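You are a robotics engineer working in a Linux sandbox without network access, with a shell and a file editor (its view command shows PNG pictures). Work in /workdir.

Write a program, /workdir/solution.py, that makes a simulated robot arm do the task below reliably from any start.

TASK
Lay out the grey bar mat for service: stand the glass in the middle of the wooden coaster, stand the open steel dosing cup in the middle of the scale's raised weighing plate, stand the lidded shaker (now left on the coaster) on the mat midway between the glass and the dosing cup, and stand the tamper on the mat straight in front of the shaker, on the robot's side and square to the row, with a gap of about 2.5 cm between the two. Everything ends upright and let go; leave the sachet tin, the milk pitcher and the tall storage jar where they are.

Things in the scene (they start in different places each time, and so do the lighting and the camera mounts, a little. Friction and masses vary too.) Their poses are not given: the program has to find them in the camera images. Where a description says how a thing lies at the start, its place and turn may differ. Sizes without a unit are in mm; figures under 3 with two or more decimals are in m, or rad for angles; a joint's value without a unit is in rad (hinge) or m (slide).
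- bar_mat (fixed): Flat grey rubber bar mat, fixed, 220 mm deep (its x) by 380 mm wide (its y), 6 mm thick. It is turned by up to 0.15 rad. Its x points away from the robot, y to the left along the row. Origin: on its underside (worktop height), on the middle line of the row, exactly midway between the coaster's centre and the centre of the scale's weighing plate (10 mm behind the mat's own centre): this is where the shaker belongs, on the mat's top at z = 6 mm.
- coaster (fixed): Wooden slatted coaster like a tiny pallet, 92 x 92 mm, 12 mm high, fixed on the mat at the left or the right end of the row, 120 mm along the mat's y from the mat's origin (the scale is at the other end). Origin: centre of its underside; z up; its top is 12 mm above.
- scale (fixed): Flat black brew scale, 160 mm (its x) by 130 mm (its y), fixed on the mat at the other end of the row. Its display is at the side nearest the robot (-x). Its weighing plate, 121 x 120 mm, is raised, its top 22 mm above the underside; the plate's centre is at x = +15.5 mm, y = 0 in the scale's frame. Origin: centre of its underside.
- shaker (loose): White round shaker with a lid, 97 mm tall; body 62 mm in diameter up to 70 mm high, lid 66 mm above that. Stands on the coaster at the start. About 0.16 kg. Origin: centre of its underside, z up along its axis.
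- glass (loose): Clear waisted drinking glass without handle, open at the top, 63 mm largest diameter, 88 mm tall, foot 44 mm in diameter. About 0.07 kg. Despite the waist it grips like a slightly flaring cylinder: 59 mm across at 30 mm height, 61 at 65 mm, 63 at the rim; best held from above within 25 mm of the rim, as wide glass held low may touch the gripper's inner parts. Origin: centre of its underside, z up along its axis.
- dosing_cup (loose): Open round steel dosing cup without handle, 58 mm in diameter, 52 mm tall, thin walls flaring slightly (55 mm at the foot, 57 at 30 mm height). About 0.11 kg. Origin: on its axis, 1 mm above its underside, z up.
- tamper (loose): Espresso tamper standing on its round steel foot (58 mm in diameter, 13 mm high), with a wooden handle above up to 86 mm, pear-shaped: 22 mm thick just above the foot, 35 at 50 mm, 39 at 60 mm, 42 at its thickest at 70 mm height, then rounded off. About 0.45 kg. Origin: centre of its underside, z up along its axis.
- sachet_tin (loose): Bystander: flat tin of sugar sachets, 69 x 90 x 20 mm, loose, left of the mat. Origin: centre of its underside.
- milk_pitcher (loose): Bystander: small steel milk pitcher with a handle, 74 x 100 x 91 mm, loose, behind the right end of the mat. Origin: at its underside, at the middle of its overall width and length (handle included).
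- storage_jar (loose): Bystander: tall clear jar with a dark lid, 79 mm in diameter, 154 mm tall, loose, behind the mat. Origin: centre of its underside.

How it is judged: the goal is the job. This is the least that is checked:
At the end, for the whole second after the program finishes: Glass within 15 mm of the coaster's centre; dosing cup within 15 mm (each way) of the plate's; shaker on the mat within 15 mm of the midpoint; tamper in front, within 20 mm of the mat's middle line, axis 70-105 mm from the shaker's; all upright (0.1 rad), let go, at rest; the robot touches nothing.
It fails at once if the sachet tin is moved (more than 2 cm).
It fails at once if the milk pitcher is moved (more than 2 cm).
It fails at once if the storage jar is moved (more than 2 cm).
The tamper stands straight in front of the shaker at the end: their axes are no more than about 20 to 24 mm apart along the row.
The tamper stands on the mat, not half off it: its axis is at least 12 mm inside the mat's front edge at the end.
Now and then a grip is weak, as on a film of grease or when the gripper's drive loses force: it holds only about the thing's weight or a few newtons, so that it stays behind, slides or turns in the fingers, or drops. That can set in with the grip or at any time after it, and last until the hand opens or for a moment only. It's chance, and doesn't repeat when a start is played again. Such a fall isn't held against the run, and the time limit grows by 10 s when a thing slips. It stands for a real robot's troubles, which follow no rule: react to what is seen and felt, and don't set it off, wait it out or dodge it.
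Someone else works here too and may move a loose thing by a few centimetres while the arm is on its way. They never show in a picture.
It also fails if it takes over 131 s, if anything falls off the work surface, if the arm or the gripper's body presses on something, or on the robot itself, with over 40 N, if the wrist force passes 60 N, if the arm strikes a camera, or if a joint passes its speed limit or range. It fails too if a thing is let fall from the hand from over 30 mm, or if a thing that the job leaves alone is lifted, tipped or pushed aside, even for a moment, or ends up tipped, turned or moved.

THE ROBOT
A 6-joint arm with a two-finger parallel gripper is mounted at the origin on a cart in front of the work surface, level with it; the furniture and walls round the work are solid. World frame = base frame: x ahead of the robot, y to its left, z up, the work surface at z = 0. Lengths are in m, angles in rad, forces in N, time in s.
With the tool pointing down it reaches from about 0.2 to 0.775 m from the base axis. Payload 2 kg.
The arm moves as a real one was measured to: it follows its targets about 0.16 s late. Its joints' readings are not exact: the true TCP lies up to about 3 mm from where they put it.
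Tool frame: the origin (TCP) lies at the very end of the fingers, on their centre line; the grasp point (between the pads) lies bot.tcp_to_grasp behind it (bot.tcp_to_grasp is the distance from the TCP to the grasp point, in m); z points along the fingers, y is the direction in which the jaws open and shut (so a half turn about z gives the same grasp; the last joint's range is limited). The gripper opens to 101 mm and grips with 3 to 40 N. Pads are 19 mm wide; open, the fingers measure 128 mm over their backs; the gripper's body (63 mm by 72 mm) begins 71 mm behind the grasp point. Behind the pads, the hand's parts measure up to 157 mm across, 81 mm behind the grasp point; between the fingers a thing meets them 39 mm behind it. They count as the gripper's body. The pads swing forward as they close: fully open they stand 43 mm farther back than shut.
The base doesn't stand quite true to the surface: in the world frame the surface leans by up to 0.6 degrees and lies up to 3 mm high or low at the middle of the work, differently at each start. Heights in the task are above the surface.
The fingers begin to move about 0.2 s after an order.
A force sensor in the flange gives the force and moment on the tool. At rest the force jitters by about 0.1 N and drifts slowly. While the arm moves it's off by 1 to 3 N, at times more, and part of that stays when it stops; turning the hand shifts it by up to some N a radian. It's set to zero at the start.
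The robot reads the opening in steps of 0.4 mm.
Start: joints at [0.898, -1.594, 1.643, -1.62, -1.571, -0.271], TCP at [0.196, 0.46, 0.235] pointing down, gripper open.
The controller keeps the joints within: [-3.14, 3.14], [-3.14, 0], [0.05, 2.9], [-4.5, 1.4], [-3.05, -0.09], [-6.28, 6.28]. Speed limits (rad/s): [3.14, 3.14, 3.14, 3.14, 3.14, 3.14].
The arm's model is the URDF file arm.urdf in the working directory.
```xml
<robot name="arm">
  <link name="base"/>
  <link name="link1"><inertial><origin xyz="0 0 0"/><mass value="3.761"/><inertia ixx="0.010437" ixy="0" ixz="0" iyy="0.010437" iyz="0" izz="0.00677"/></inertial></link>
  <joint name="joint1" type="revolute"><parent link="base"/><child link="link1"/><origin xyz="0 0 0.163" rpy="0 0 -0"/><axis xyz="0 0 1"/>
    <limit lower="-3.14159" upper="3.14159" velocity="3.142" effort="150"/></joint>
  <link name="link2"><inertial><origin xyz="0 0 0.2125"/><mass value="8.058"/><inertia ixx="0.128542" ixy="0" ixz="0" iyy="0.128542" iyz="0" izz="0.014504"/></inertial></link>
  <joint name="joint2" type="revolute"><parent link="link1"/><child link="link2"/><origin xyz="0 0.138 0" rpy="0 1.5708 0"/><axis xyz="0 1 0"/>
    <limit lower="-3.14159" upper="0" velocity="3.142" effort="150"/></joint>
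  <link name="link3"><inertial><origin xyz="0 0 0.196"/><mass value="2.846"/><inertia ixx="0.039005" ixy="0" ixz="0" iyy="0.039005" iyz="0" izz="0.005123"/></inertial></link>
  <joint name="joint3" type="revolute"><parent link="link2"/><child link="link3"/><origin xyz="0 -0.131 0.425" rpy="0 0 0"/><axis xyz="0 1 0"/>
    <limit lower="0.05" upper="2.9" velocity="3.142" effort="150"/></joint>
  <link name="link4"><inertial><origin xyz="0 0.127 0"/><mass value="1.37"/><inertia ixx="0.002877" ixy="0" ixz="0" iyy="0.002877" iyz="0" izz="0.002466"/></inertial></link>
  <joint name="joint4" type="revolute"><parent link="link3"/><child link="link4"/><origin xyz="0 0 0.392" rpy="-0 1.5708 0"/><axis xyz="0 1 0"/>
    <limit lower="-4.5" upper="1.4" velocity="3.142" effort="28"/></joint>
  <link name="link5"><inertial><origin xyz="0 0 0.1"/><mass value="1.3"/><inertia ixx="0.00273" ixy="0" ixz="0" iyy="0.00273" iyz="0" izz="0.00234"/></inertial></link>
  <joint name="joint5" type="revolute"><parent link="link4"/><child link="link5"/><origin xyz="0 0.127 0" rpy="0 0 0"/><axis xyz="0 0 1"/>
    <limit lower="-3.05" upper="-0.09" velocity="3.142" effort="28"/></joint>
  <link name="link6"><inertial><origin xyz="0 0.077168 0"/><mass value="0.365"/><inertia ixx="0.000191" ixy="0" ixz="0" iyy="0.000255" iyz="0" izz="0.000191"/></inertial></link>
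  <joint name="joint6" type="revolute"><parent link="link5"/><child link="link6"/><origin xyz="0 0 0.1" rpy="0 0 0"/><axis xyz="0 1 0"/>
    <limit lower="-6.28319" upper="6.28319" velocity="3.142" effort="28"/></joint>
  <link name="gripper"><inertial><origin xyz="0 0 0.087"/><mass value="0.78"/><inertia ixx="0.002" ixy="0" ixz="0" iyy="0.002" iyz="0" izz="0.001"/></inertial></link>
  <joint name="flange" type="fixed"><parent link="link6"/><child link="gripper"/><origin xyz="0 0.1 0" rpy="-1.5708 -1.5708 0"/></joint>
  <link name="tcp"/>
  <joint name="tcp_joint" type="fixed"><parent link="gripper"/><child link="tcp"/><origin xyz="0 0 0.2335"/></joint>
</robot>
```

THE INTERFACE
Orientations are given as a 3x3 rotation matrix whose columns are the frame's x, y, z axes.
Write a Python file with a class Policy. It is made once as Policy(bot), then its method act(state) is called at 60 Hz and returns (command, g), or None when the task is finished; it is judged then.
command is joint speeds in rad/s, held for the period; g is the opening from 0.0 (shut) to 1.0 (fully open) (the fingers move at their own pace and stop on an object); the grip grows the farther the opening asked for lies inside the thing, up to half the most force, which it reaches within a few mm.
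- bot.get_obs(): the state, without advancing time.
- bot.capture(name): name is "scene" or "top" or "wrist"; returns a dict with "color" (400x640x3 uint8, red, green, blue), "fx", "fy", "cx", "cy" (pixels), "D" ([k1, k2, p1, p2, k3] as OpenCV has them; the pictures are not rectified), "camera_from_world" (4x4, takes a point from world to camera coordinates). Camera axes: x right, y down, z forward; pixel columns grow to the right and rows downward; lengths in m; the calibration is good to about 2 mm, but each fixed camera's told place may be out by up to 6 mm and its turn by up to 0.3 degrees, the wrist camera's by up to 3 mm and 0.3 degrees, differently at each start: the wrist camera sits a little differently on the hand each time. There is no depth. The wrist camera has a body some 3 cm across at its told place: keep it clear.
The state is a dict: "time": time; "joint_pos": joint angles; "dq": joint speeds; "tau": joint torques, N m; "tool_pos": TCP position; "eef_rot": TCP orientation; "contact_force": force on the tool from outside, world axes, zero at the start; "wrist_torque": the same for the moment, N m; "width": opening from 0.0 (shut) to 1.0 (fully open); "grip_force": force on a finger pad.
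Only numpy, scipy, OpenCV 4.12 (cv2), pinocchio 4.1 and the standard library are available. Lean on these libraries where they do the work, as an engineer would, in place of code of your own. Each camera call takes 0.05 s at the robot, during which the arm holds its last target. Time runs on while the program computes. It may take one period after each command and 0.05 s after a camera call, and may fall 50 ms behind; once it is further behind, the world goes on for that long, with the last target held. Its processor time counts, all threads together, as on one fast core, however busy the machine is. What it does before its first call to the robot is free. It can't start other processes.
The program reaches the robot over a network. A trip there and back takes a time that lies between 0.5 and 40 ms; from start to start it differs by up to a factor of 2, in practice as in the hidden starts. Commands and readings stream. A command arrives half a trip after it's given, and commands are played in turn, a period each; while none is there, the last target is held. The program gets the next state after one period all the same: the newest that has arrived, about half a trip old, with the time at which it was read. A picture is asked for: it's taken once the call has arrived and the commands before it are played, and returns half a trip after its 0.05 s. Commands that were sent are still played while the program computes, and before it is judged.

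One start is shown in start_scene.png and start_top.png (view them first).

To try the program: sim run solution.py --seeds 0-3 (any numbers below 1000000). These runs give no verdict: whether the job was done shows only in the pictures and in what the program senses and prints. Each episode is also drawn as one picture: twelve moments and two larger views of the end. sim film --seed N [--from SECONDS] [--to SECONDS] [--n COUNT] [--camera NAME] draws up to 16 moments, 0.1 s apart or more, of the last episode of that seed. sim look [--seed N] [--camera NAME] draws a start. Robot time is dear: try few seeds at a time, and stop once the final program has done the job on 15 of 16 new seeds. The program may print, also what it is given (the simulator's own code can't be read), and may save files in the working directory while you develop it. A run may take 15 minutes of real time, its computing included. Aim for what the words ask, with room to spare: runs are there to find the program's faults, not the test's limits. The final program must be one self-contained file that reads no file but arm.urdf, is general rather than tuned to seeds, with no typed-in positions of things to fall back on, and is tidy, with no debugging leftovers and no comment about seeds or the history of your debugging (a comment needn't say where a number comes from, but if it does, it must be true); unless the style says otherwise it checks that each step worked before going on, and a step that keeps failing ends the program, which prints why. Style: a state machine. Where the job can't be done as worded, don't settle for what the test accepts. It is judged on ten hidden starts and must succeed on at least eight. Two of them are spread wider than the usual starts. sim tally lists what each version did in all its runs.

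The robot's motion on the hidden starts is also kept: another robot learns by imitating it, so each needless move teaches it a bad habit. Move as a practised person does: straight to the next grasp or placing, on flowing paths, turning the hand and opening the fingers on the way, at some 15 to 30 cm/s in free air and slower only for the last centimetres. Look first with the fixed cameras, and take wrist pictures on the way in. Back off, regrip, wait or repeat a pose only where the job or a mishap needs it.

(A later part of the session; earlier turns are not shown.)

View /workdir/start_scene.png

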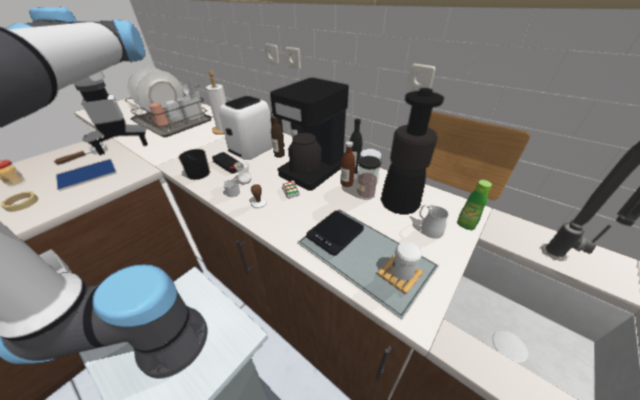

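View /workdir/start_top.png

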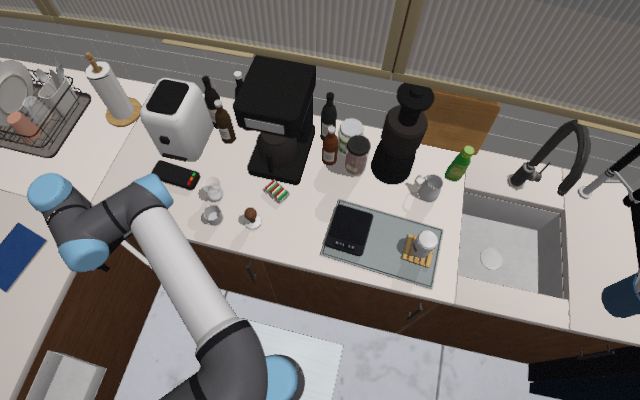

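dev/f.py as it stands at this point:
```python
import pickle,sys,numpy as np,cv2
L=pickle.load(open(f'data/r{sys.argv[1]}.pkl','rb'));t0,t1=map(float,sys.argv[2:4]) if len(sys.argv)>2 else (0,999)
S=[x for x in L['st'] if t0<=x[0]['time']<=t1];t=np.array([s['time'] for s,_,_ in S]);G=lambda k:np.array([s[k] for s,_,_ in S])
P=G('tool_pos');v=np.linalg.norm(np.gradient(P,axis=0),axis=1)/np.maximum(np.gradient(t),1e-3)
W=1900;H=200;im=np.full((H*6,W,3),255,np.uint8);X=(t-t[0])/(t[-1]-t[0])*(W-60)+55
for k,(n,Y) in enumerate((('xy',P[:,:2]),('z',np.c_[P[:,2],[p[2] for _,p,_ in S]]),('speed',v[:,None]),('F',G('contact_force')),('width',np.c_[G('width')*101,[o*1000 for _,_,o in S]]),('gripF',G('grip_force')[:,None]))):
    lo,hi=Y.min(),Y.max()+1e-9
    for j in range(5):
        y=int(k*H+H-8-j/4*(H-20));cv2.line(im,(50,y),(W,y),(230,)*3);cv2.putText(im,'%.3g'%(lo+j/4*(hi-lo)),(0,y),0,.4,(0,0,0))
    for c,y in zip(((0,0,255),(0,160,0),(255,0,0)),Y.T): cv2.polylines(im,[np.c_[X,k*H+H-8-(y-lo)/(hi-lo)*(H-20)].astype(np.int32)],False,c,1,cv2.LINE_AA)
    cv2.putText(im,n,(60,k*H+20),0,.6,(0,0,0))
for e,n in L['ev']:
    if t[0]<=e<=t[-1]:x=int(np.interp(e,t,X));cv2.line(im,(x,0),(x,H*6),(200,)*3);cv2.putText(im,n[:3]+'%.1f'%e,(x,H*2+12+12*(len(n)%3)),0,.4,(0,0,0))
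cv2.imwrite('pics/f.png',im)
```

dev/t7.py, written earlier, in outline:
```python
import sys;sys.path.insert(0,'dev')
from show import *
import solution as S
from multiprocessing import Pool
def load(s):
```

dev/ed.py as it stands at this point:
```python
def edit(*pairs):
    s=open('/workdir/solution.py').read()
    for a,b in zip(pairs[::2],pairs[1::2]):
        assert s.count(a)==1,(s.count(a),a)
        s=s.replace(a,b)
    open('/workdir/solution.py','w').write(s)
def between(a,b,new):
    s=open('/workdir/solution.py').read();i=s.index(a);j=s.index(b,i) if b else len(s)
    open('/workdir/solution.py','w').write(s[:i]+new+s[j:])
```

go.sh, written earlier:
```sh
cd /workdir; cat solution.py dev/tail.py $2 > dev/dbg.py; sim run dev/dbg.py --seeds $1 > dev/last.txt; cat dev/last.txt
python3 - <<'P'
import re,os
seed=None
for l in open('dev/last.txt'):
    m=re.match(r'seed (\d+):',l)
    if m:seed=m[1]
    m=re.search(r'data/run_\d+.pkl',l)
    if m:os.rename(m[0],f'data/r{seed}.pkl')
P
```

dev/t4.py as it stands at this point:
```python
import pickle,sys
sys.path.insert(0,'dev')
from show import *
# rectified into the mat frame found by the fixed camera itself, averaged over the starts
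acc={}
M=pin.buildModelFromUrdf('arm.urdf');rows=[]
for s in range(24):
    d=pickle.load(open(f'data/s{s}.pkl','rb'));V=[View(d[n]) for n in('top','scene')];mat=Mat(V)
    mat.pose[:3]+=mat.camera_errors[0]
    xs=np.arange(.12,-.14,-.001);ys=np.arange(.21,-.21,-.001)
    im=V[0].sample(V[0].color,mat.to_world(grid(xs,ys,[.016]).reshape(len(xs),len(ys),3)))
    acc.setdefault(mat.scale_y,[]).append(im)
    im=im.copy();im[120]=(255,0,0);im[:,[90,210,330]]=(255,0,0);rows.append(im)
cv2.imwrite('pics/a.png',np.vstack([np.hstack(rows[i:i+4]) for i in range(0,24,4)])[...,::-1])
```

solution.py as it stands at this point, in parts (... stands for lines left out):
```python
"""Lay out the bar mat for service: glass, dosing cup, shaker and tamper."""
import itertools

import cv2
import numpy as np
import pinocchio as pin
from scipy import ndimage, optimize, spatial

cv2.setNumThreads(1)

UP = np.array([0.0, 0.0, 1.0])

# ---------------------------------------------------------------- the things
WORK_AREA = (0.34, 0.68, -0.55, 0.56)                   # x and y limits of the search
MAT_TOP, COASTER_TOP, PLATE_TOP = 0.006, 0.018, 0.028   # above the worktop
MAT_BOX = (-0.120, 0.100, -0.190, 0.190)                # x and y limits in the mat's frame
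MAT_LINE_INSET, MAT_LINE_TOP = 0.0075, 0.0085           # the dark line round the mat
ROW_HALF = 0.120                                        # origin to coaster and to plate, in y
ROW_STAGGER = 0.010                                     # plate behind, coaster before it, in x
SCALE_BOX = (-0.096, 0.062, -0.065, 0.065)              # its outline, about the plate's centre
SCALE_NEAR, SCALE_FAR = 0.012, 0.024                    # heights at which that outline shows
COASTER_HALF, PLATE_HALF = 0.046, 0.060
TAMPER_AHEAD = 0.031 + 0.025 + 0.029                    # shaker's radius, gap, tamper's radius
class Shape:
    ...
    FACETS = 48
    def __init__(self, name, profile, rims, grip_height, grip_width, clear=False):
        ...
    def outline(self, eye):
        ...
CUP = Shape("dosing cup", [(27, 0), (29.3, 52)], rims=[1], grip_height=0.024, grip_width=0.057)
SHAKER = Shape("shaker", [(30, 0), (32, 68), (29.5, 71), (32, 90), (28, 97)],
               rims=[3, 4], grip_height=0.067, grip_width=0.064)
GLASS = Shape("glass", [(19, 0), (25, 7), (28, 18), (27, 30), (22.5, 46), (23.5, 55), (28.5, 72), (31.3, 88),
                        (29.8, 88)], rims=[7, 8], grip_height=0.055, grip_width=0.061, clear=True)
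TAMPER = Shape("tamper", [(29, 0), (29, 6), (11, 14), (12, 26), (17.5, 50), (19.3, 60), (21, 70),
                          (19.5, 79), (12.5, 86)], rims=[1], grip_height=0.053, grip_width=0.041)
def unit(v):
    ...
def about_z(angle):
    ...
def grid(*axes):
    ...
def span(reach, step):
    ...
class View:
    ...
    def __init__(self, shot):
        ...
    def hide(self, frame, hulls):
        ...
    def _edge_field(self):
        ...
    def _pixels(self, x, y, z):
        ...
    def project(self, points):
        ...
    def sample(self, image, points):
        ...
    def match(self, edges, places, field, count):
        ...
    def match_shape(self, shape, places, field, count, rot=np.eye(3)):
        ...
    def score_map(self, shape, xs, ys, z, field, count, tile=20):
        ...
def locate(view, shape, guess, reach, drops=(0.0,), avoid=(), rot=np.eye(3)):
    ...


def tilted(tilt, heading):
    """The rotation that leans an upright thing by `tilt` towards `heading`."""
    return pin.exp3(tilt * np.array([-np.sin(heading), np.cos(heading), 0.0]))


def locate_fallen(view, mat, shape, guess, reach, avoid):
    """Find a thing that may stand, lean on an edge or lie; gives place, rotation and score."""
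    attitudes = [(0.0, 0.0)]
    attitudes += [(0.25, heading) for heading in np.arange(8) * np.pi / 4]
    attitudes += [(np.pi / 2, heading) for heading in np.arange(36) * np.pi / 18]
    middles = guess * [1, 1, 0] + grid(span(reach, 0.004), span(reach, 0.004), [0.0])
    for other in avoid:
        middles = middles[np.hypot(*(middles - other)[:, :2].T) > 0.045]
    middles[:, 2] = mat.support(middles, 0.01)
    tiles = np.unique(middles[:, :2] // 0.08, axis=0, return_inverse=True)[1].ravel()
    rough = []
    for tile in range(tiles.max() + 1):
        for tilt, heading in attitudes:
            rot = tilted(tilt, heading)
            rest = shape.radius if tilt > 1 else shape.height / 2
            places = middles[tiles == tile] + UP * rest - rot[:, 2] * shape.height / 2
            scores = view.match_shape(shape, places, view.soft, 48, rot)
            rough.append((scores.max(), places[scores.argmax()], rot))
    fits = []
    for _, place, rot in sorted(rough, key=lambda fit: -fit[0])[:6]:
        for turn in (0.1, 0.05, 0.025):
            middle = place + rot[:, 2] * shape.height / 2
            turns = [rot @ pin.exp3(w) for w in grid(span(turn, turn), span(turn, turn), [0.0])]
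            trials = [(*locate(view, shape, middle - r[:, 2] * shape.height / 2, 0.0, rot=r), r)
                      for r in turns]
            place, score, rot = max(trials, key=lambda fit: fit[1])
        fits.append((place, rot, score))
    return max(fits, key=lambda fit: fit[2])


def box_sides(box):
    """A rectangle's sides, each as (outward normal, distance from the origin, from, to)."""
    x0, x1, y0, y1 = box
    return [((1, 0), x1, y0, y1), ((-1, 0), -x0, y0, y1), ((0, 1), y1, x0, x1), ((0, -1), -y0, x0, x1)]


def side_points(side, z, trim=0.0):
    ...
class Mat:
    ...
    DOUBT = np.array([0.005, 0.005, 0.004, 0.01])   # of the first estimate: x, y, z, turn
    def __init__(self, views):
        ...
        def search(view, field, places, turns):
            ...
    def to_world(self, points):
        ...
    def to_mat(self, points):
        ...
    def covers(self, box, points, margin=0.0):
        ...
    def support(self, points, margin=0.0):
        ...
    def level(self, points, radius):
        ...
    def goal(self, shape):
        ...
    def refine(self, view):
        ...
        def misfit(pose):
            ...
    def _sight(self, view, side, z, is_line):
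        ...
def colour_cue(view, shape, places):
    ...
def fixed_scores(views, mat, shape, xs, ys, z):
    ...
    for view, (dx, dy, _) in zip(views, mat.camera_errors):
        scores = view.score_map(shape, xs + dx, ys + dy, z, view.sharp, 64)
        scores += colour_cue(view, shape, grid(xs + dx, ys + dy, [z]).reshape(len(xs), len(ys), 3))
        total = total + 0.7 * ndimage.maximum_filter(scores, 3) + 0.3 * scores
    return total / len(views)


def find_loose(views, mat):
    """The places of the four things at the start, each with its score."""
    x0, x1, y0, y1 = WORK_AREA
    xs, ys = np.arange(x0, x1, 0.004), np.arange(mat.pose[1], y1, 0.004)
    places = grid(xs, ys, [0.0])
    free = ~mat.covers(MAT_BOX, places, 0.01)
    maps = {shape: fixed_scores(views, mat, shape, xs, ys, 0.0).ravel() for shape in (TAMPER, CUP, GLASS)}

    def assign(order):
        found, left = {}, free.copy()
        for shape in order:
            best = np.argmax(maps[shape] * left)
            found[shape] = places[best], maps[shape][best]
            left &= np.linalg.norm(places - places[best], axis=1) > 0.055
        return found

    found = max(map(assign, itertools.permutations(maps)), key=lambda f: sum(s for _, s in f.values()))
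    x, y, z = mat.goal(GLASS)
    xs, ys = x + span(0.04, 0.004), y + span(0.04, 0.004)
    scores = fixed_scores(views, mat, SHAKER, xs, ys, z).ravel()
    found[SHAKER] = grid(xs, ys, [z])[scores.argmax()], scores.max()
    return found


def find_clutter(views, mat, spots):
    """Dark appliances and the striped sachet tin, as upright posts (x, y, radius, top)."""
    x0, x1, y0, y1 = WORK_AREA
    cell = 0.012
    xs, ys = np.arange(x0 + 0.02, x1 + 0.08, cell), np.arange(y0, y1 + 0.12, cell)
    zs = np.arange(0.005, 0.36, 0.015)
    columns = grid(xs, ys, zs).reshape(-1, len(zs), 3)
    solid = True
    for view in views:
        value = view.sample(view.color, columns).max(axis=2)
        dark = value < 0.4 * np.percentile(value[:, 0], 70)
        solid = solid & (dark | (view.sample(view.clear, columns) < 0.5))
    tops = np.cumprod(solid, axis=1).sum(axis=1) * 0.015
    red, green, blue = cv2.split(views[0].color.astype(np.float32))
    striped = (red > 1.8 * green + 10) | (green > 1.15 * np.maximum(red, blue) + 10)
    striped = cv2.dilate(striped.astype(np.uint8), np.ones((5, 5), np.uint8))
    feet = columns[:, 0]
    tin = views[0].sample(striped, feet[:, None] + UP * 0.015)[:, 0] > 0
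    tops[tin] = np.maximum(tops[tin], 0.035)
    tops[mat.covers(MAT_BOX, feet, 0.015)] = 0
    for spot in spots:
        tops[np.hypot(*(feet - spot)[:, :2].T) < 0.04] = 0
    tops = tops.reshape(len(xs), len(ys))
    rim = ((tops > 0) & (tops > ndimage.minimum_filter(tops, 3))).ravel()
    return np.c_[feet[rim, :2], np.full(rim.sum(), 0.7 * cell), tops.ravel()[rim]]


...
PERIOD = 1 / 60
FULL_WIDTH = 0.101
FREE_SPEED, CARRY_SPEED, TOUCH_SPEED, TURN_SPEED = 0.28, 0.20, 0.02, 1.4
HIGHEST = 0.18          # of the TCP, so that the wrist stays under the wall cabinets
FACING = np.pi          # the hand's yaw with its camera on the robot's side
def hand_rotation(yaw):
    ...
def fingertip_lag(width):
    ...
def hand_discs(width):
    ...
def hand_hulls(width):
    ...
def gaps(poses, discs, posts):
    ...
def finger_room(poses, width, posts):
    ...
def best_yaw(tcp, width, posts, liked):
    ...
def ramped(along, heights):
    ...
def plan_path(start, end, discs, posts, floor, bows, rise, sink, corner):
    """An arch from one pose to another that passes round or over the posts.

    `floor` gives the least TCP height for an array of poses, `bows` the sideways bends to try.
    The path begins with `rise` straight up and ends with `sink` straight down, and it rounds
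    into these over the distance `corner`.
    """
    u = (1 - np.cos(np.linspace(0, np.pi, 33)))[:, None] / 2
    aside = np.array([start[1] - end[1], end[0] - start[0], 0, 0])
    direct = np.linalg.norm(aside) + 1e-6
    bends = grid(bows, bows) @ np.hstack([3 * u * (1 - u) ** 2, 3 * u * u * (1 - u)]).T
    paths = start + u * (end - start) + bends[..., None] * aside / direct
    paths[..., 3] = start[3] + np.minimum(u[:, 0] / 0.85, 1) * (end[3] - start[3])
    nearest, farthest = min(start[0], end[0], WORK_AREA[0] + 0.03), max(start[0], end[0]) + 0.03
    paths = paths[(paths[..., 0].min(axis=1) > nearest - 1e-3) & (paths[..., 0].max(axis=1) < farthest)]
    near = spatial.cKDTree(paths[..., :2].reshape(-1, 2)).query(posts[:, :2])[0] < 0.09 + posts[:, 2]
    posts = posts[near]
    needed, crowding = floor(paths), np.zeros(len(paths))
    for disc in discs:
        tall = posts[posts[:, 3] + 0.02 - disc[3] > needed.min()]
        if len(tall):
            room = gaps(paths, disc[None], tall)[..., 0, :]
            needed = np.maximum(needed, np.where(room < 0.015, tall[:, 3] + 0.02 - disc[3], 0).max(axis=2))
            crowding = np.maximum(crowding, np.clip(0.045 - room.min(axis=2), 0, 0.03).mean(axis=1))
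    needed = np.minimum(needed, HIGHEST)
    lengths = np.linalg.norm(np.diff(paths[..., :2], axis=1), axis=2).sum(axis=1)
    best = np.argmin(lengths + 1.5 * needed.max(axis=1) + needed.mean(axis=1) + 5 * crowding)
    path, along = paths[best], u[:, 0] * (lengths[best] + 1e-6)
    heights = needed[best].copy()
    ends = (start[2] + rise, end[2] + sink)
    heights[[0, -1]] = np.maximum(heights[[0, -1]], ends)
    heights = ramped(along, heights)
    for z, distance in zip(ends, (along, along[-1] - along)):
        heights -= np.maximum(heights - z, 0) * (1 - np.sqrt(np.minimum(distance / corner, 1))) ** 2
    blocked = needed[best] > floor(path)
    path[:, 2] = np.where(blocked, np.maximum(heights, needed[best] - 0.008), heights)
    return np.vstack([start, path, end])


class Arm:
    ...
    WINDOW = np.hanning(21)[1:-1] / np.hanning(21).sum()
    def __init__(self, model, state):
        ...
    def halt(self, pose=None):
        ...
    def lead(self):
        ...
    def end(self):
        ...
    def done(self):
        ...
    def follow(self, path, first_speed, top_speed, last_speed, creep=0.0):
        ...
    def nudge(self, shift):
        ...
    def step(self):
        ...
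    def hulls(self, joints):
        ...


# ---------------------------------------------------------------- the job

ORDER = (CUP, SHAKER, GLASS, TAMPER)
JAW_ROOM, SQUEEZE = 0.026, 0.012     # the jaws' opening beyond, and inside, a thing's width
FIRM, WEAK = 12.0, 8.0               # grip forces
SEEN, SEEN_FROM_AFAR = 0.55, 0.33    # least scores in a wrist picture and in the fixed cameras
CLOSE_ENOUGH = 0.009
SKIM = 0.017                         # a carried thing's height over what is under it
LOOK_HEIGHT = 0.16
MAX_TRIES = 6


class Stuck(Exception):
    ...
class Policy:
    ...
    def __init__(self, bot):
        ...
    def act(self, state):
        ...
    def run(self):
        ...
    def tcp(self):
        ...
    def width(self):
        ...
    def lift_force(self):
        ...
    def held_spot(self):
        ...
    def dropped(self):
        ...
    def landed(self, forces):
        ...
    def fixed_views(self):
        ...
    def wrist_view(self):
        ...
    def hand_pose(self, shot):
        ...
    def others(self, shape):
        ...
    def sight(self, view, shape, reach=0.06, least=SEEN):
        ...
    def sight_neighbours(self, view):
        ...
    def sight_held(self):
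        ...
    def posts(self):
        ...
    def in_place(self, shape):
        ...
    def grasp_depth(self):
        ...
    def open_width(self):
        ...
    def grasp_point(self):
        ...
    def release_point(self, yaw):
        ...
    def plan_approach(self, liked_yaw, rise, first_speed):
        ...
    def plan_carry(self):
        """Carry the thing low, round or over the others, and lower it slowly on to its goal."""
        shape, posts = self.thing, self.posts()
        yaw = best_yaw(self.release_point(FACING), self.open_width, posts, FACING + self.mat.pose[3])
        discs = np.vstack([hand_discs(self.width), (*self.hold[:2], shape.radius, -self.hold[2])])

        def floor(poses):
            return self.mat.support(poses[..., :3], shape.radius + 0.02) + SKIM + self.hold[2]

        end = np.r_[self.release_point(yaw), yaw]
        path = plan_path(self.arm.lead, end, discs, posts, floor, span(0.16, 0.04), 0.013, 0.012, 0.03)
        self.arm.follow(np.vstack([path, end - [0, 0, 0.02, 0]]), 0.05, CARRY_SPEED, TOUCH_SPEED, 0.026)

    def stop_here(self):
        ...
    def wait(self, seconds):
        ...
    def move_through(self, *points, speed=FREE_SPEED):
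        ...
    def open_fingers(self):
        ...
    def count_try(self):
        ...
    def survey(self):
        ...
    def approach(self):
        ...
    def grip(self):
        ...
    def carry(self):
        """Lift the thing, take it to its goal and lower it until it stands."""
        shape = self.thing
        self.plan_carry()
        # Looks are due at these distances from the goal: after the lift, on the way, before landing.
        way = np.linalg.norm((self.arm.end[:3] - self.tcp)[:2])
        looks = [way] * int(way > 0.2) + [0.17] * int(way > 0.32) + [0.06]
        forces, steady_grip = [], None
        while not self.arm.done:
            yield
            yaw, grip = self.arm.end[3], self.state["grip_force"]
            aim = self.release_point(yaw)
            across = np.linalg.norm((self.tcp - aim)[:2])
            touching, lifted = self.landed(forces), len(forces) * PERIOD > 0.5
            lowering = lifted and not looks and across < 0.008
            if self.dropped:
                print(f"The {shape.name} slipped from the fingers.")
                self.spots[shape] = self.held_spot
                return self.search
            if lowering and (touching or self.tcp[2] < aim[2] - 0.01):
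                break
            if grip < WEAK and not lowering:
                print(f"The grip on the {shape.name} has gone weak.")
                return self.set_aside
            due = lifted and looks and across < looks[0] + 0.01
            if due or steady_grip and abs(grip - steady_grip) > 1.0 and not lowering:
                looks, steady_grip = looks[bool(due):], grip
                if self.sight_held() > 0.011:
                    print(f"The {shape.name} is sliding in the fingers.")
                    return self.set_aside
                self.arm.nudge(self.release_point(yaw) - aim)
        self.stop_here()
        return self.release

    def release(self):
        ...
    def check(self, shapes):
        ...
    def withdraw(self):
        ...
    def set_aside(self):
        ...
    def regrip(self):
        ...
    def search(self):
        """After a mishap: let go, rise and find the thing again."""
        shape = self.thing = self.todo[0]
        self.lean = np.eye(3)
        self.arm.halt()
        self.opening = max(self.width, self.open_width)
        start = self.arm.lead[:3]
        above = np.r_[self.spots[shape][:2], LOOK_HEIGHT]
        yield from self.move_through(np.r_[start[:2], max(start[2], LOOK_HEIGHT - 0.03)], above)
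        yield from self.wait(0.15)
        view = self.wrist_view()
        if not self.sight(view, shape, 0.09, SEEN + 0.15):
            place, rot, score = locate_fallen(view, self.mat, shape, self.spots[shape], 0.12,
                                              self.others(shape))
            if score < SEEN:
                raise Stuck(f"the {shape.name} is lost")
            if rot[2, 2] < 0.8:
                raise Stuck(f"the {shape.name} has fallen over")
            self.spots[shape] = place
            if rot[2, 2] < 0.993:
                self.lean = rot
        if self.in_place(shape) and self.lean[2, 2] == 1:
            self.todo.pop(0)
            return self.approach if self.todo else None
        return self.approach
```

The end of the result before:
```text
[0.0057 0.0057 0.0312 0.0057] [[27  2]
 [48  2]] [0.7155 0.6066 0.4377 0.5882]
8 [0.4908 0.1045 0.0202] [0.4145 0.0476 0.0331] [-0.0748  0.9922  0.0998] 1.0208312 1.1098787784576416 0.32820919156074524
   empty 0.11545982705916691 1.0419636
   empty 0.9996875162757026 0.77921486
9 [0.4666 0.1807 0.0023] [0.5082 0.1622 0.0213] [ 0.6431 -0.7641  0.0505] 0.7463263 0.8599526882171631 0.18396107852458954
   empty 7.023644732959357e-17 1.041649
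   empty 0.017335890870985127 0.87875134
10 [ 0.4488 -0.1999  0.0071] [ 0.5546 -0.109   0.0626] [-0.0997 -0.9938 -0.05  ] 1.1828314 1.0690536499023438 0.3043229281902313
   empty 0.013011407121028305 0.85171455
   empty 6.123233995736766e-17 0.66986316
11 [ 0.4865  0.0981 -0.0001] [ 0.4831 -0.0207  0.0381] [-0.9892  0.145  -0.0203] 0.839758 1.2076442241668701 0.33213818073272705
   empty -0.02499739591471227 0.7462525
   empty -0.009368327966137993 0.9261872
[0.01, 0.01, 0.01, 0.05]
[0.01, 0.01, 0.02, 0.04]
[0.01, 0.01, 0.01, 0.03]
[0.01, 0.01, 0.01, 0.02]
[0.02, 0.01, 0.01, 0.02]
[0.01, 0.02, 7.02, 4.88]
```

```bash
cd /workdir; python3 dev/f.py 7 14 30; cat > dev/t15.py <<'E'
import sys;sys.path.insert(0,'dev')
from t7 import *
R=pickle.load(open('data/labels.pkl','rb'));ims=[]
for s in(27,48):
    V=load(s);mat=Mat(V);f=find_loose(V,mat);print(f[GLASS],R[s][1]['glass'])
    for v,e in zip(V,mat.camera_errors):
        im=cv2.resize(v.color,None,fx=5,fy=5,interpolation=cv2.INTER_CUBIC)
        for p,c in((f[GLASS][0],(0,255,0)),(R[s][1]['glass'],(255,0,0))):
            for q in v.project(GLASS.outline(v.eye-p)[:,0]+p+e):cv2.circle(im,tuple((q*5+2).astype(int)),1,c,-1)
        u,w=(v.project(p+UP*.03)*5).astype(int);ims.append(im[w-200:w+200,u-200:u+200])
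cv2.imwrite('pics/a.png',np.hstack(ims)[...,::-1])
E
python3 dev/t15.py
```

View /workdir/pics/a.png

View /workdir/pics/f.png

```text
(array([0.544, 0.402, 0.   ]), np.float32(0.511512)) [0.52  0.382 0.   ]
(array([0.488 , 0.0605, 0.    ]), np.float32(0.5814499)) [0.472  0.0485 0.    ]
```

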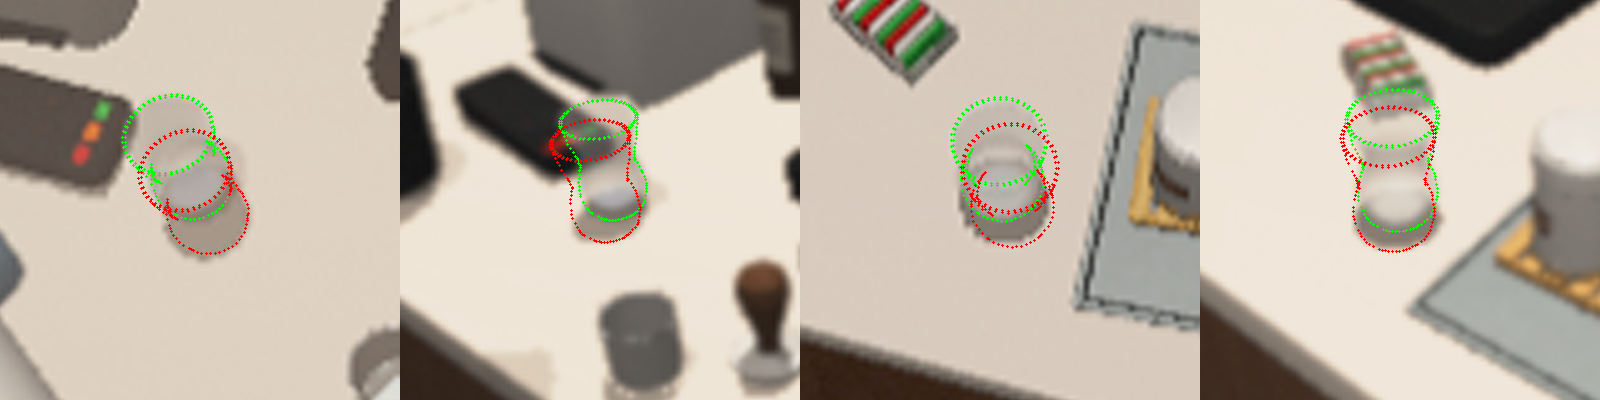

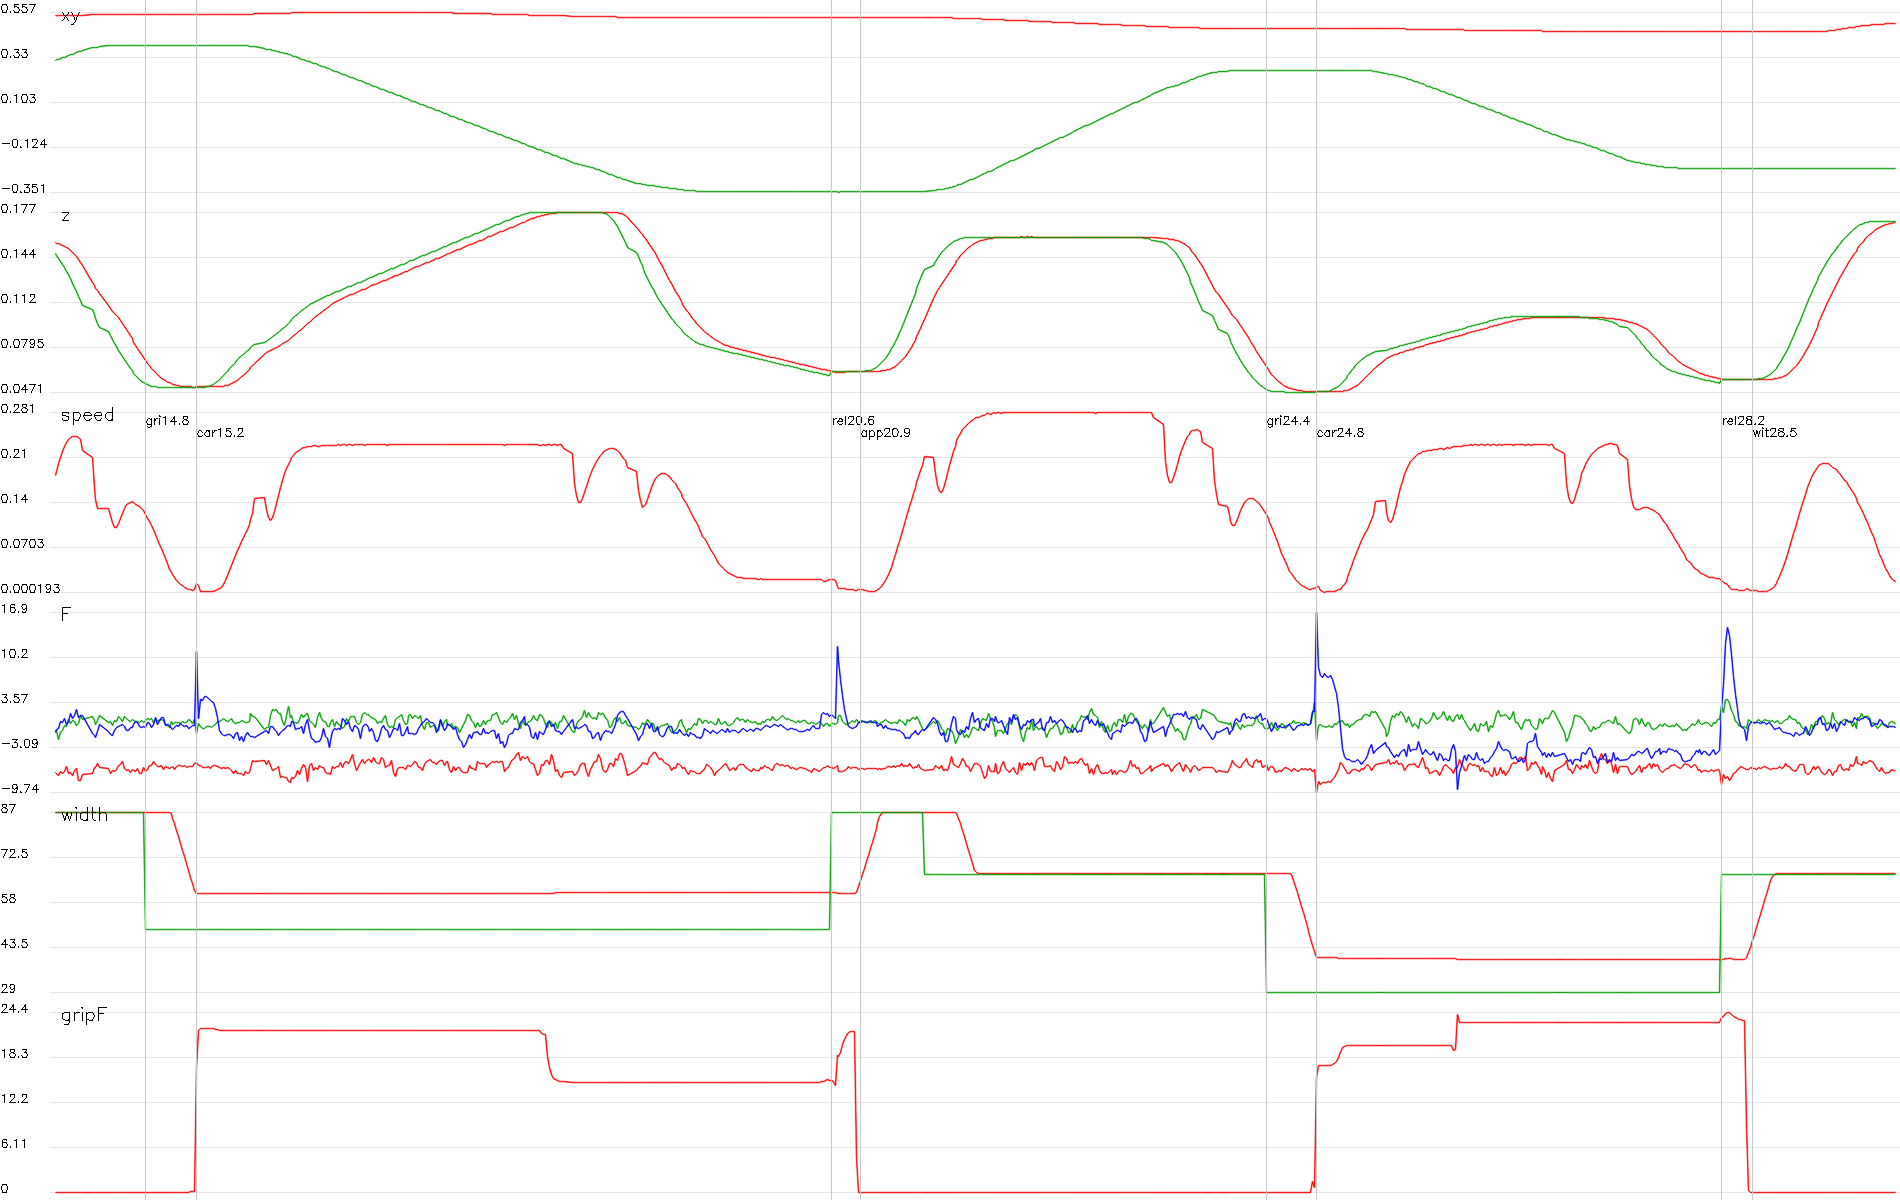

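```bash
cd /workdir/dev; python3 - <<'E'
from ed import *
between("def locate_fallen","def box_sides",'''def locate_dropped(view, mat, shape, guess, avoid):
    """Find a thing that stands, or leans on an edge, round `guess`; gives place, rotation and score."""
    fits = []
    for corner in grid([-0.06, 0.06], [-0.06, 0.06], [0.0]):
        nearby = guess + corner + grid(span(0.06, 0.02), span(0.06, 0.02), [0.0])
        for z in np.unique(mat.support(nearby)):
            centre = np.r_[(guess + corner)[:2], z]
            for rot in [np.eye(3)] + [tilted(0.25, k * np.pi / 4) for k in range(8)]:
                place, score = locate(view, shape, centre, 0.06, avoid=avoid, rot=rot)
                upright = rot[2, 2] == 1
                if upright and abs(mat.support(place) - z) < 0.001:
                    fits.append((place, rot, score))
                elif not upright and not mat.level(place, shape.radius):
                    fits.append((place, rot, score - 0.05))
    return max(fits, key=lambda fit: fit[2], default=(guess, np.eye(3), 0.0))


''')
edit("from scipy import ndimage","from scipy import interpolate, ndimage",
"    bends = grid(bows, bows) @ np.hstack([3 * u * (1 - u) ** 2, 3 * u * u * (1 - u)]).T\n",
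'''    knot = min(0.12 / direct, 1 / 3)
    bends = interpolate.CubicSpline([0, knot, 1 - knot, 1], grid([0.0], bows, bows, [0.0]),
                                    axis=1, bc_type="natural")(u[:, 0])
''',"span(0.16, 0.04), 0.013","span(0.125, 0.025), 0.013","aim[2] - 0.01)","aim[2] - 0.007)","np.linspace(0, np.pi, 33)","np.linspace(0, np.pi, 41)",
"def find_loose(views, mat):",'''def find_anywhere(views, mat, shape, avoid):
    """The likeliest place for a thing in the whole work area, and its score."""
    x0, x1, y0, y1 = WORK_AREA
    xs, ys = np.arange(x0, x1, 0.004), np.arange(y0, y1, 0.004)
    places = grid(xs, ys, [MAT_TOP / 2])
    scores = fixed_scores(views, mat, shape, xs, ys, MAT_TOP / 2).ravel()
    for spot in avoid:
        scores[np.hypot(*(places - spot)[:, :2].T) < 0.055] = 0
    return places[scores.argmax()], scores.max()


def find_loose(views, mat):''')
between("        if not self.sight(view, shape, 0.09",None,'''        if not self.sight(view, shape, 0.08, SURE):
            others = self.others(shape)
            place, lean, score = locate_dropped(view, self.mat, shape, self.spots[shape], others)
            if score < SEEN + 0.1:
                place, score = find_anywhere(self.fixed_views(), self.mat, shape, others + [above])
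                if score < SEEN_FROM_AFAR + 0.1:
                    raise Stuck(f"the {shape.name} is not seen standing anywhere; it may have fallen over")
                self.spots[shape] = place
                return self.approach
            self.spots[shape], self.lean = place, lean
        if self.in_place(shape) and self.lean[2, 2] == 1:
            self.todo.pop(0)
            return self.approach if self.todo else None
        return self.approach
''')
edit("SEEN, SEEN_FROM_AFAR = 0.55, 0.33    # least scores in a wrist picture and in the fixed cameras","SEEN, SURE = 0.55, 0.8               # scores in a wrist picture\nSEEN_FROM_AFAR = 0.3                 # least score in the fixed cameras")
E
cd ..; cat > dev/t16.py <<'E'
import sys,time;sys.path.insert(0,'dev')
from t7 import *
R=pickle.load(open('data/labels.pkl','rb'));R[64][1]['glass']=np.array([.402,.22,0]);ims=[];hs=[];ts=[]
for s in range(65):
    d=pickle.load(open(f'data/s{s}.pkl','rb'));V=load(s);mat,f=R[s];P=Policy(None);P.state=dict(d['st']);P.arm=Arm(M,d['st']);P.mat=mat;P.spots={k:f[k.name].copy() for k in ORDER};P.clutter=find_clutter(V,mat,P.spots.values())
    im=np.full((200,470,3),255,np.uint8);X=lambda p:np.stack([(.55-p[...,1])*470,(.72-p[...,0])*470],-1).astype(np.int32)
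    for c in P.clutter:cv2.circle(im,tuple(X(c)),2,(150,)*3,-1)
    for b in(MAT_BOX,mat.scale_box,mat.coaster_box):cv2.polylines(im,[X(mat.to_world(np.array([[b[0],b[2],0],[b[0],b[3],0],[b[1],b[3],0],[b[1],b[2],0]])))],True,(0,0,0))
    h=[]
    for k,col in zip(ORDER,((0,160,0),(200,0,200),(255,0,0),(0,0,255))):
        P.thing=k;t=time.time();P.plan_approach(.3*P.arm.lead[3]+.7*FACING,.03,.08);t1=time.time();e=P.arm.end;room=finger_room(e[None],P.open_width,P.posts())[0];P.arm.halt(e);P.state['width']=k.grip_width/.101;P.hold=np.array([0,0,P.grasp_depth]);P.plan_carry();ts.append((t1-t,time.time()-t1,room));q=P.arm.queue
        cv2.polylines(im,[X(q)],False,col,1,cv2.LINE_AA);cv2.circle(im,tuple(X(P.spots[k])),14,col);P.spots[k]=mat.goal(k);cv2.circle(im,tuple(X(P.spots[k])),14,col);h.append(int((q[:,2].max()-P.grasp_depth)*1000));P.arm.halt(P.arm.end+[0,0,.02,0])
        cv2.line(im,tuple(X(e)),tuple(X(e[:2]+.04*np.array([np.cos(e[3]),np.sin(e[3])]))),col)
    cv2.line(im,(0,int(.38*470)),(470,int(.38*470)),(0,0,0));cv2.putText(im,f'{s} {h}',(0,195),0,.5,(0,0,0));ims.append(im);hs.append(h)
print((np.array(hs)>60).sum(0),np.max(ts,0),np.mean(ts,0),np.sort(np.array(ts)[:,2])[:8])
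cv2.imwrite('pics/a.png',np.vstack([np.hstack(ims[i:i+4]) for i in range(0,36,4)]))
E
python3 dev/t16.py
```

View /workdir/pics/a.png

```text
[13  0  7  3] [0.0045 0.0231 0.2471] [0.0026 0.0069 0.0964] [0.0002 0.0106 0.0155 0.0182 0.0197 0.0201 0.0207 0.0248]
```

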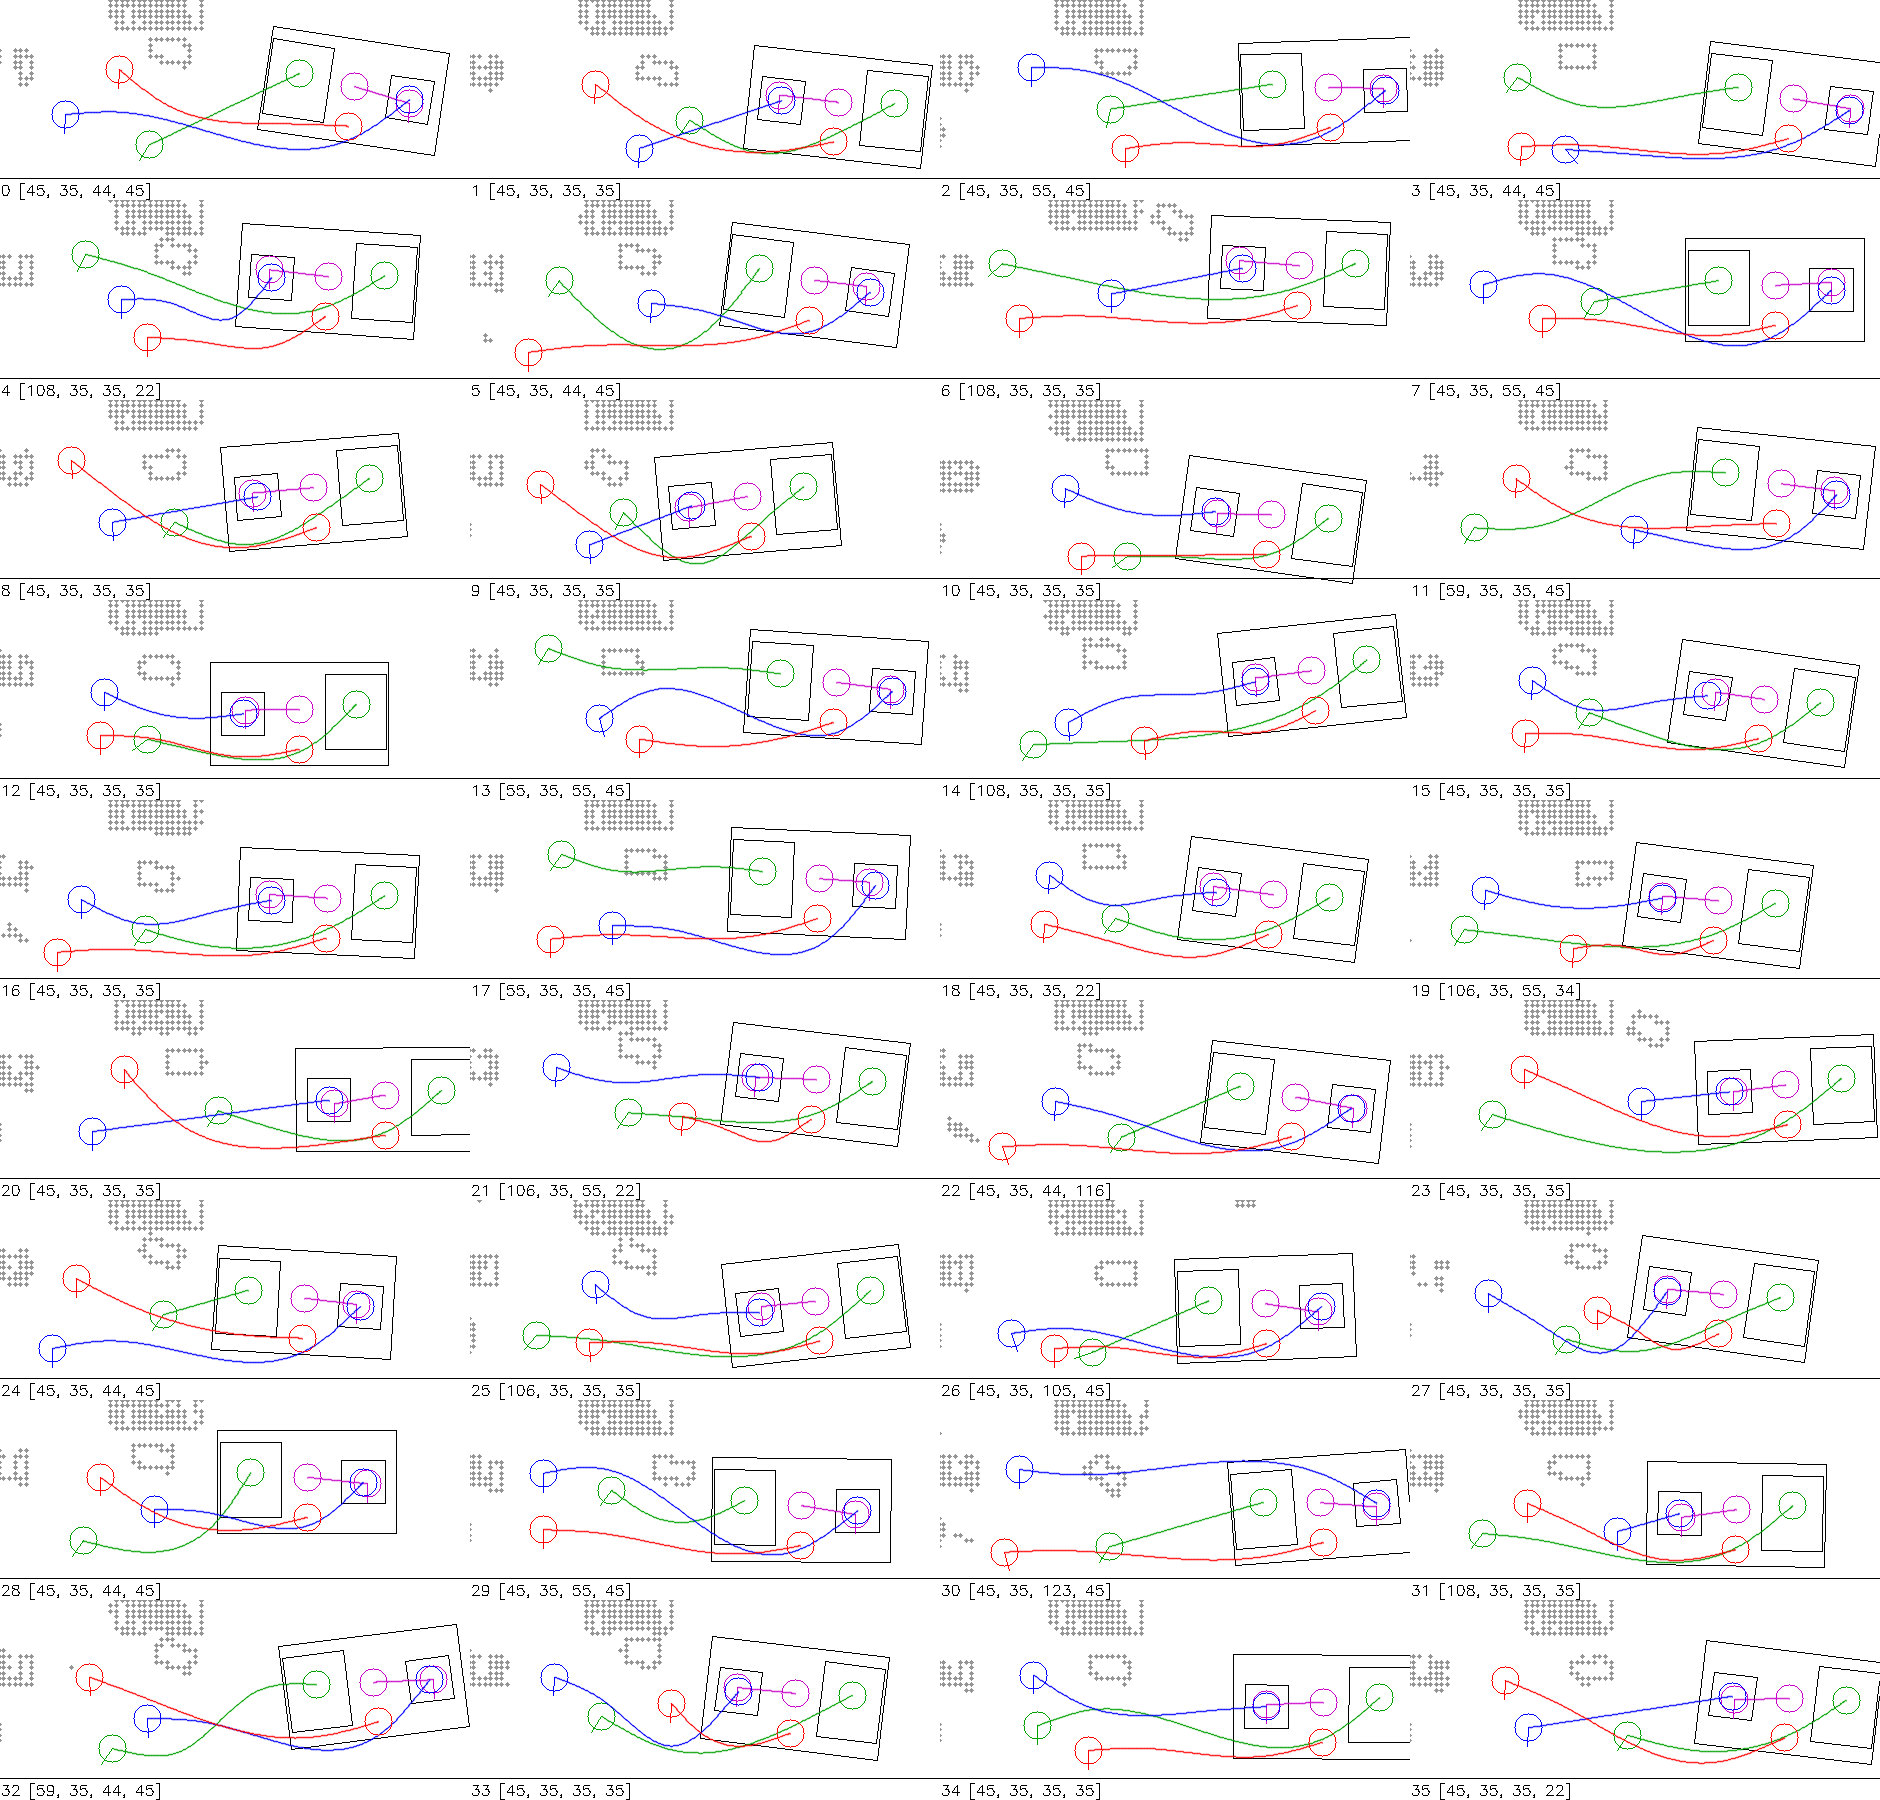

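```bash
cd /workdir/dev; python3 - <<'E'
from ed import *
edit('''        value = view.sample(view.color, columns).max(axis=2)
        dark = value < 0.4 * np.percentile(value[:, 0], 70)
''','''        red, _, blue = cv2.split(view.sample(view.color, columns).astype(np.float32))
        dark = (red < 0.4 * np.percentile(red[:, 0], 70)) & (blue > 0.7 * red - 6)   # not the brown tamper
''',"max(start[0], end[0]) + 0.03\n","max(start[0], end[0]) + 0.015\n","span(0.125, 0.025), 0.013","span(0.15, 0.025), 0.013",
"    paths = paths[(paths[..., 0].min","    paths = paths[(paths[..., 0] - start[0] - u[:, 0] * (end - start)[0]).max(axis=1) < 0.06]\n    paths = paths[(paths[..., 0].min")
E
cd ..; python3 dev/t16.py; sed -i 's/s.did=set()/s.did={GLASS}/' dev/drop.py; cat >> dev/drop.py <<'E'
    def sight(s,view,shape,*a,**k):
        r=super().sight(view,shape,*a,**k)
        if LOG['ev'][-1][1]=='approach' and shape is s.thing and shape in(GLASS,TAMPER) and shape not in s.__dict__.setdefault('fake',set()):
            s.fake.add(shape);h=s.rng.uniform(0,6.3);s.spots[shape]=s.spots[shape]+.03*np.array([np.cos(h),np.sin(h),0]);print('  fake',shape.name,'t=%.2f'%s.state['time'])
        return r
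E
bash dev/go.sh 12-15 dev/drop.py
```

```text
[17  0  8  2] [0.0074 0.025  0.2471] [0.003  0.007  0.0974] [0.0106 0.0155 0.0182 0.0197 0.0201 0.0207 0.0248 0.0251]
seed 12: ran (42.63 s, 0.61 s of it while the program computed)
  peaks (forces smoothed over 0.04 s; joint_speed as a share of its limit): {'wrist_N': 26.33, 'joint_speed': 0.58}
  printed:
    The grip on the dosing cup has gone weak.
      t=3.33 set_aside
      t=3.97 regrip
      induce dosing cup t=7.14 [ 0.3821 -0.0326  0.0351]
    The grip on the dosing cup has gone weak.
      t=7.38 set_aside
      t=7.67 search
      induce shaker t=15.93 [ 0.4853 -0.0599  0.0344]
      fake glass t=18.46
      fake tamper t=24.61
      induce tamper t=27.73 [0.4147 0.1782 0.0233]
    The grip on the tamper has gone weak.
      t=27.95 set_aside
      t=28.22 search
    The tamper is sliding in the fingers.
      t=32.59 set_aside
      t=34.58 regrip
    The glass is not seen standing in its place.
      t=39.88 search
    finished
    mat [ 0.4862 -0.0912  0.0018  0.0048] d [-0.0016 -0.0037  0.0018  0.0048]
    err mm {'tam': [-0.1, -0.4, -4.0], 'dos': [0.9, -3.5, -1.0], 'gla': [0.8, 0.1, 2.0], 'sha': [1.6, -0.4, 0.0]}
    data/run_3442583669.pkl
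seed 13: ran (8.33 s, 0.49 s of it while the program computed)
  peaks (forces smoothed over 0.04 s; joint_speed as a share of its limit): {'wrist_N': 5.35, 'joint_speed': 0.45}; upsets: ['glass was moved 32 mm at 1.6 s']
  printed:
      induce dosing cup t=5.00 [0.5699 0.1985 0.055 ]
    The grip on the dosing cup has gone weak.
      t=5.23 set_aside
      t=5.50 search
    STUCK the dosing cup is not seen standing anywhere; it may have fallen over
    mat [ 0.5445 -0.23    0.     -0.07  ] d [0. 0. 0. 0.]
    err mm {'tam': [-35.7, 414.1, -6.0], 'dos': [8.3, 230.0, 23.2], 'gla': [-58.1, 623.0, -18.0], 'sha': [-14.4, -111.0, 12.0]}
    data/run_3356740206.pkl
seed 14: ran (39.93 s, 0.39 s of it while the program computed)
  peaks (forces smoothed over 0.04 s; joint_speed as a share of its limit): {'wrist_N': 30.02, 'joint_speed': 0.57}
  printed:
      induce dosing cup t=4.51 [0.4219 0.2578 0.1079]
    The grip on the dosing cup has gone weak.
      t=4.72 set_aside
      t=4.99 search
      induce shaker t=16.16 [ 0.5651 -0.2099  0.034 ]
      fake glass t=19.06
      fake tamper t=25.71
      induce tamper t=29.39 [ 0.4426 -0.1468  0.0351]
    The grip on the tamper has gone weak.
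      t=29.69 set_aside
      t=29.88 search
    The tamper is sliding in the fingers.
      t=32.88 set_aside
      t=34.12 regrip
    finished
    mat [ 0.5691 -0.2503  0.0004  0.106 ] d [-0.0002 -0.01    0.0004 -0.004 ]
    err mm {'tam': [-0.2, -1.3, -1.0], 'gla': [0.8, 0.3, 0.0], 'dos': [1.7, -2.0, -0.0], 'sha': [1.6, 0.1, 0.0]}
    data/run_3442414422.pkl
seed 15: ran (39.49 s, 0.36 s of it while the program computed)
  peaks (forces smoothed over 0.04 s; joint_speed as a share of its limit): {'wrist_N': 20.24, 'joint_speed': 0.53}
  printed:
      induce dosing cup t=5.33 [ 0.4233 -0.1023  0.0344]
    The grip on the dosing cup has gone weak.
      t=5.57 set_aside
      t=5.85 search
      induce shaker t=14.12 [ 0.5197 -0.16    0.0321]
    The grip on the shaker has gone weak.
      t=14.35 set_aside
      t=14.60 regrip
      t=15.08 search
      fake glass t=21.71
      fake tamper t=28.64
      induce tamper t=31.43 [0.4374 0.2239 0.0167]
    The grip on the tamper has gone weak.
      t=31.66 set_aside
      t=31.89 regrip
    finished
    mat [ 0.5108 -0.2098 -0.0022 -0.1405] d [ 0.0021 -0.0065 -0.0022  0.0045]
    err mm {'tam': [-0.0, -0.5, -3.0], 'dos': [1.1, -1.7, 0.0], 'gla': [3.6, -3.4, 0.0], 'sha': [1.5, -0.9, -1.0]}
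    data/run_3444092508.pkl
seed 12 drawn, picture: /workdir/pics/film_82_12.png
seed 13 drawn, picture: /workdir/pics/film_82_13.png
seed 14 drawn, picture: /workdir/pics/film_82_14.png
seed 15 drawn, picture: /workdir/pics/film_82_15.png
4 run
```

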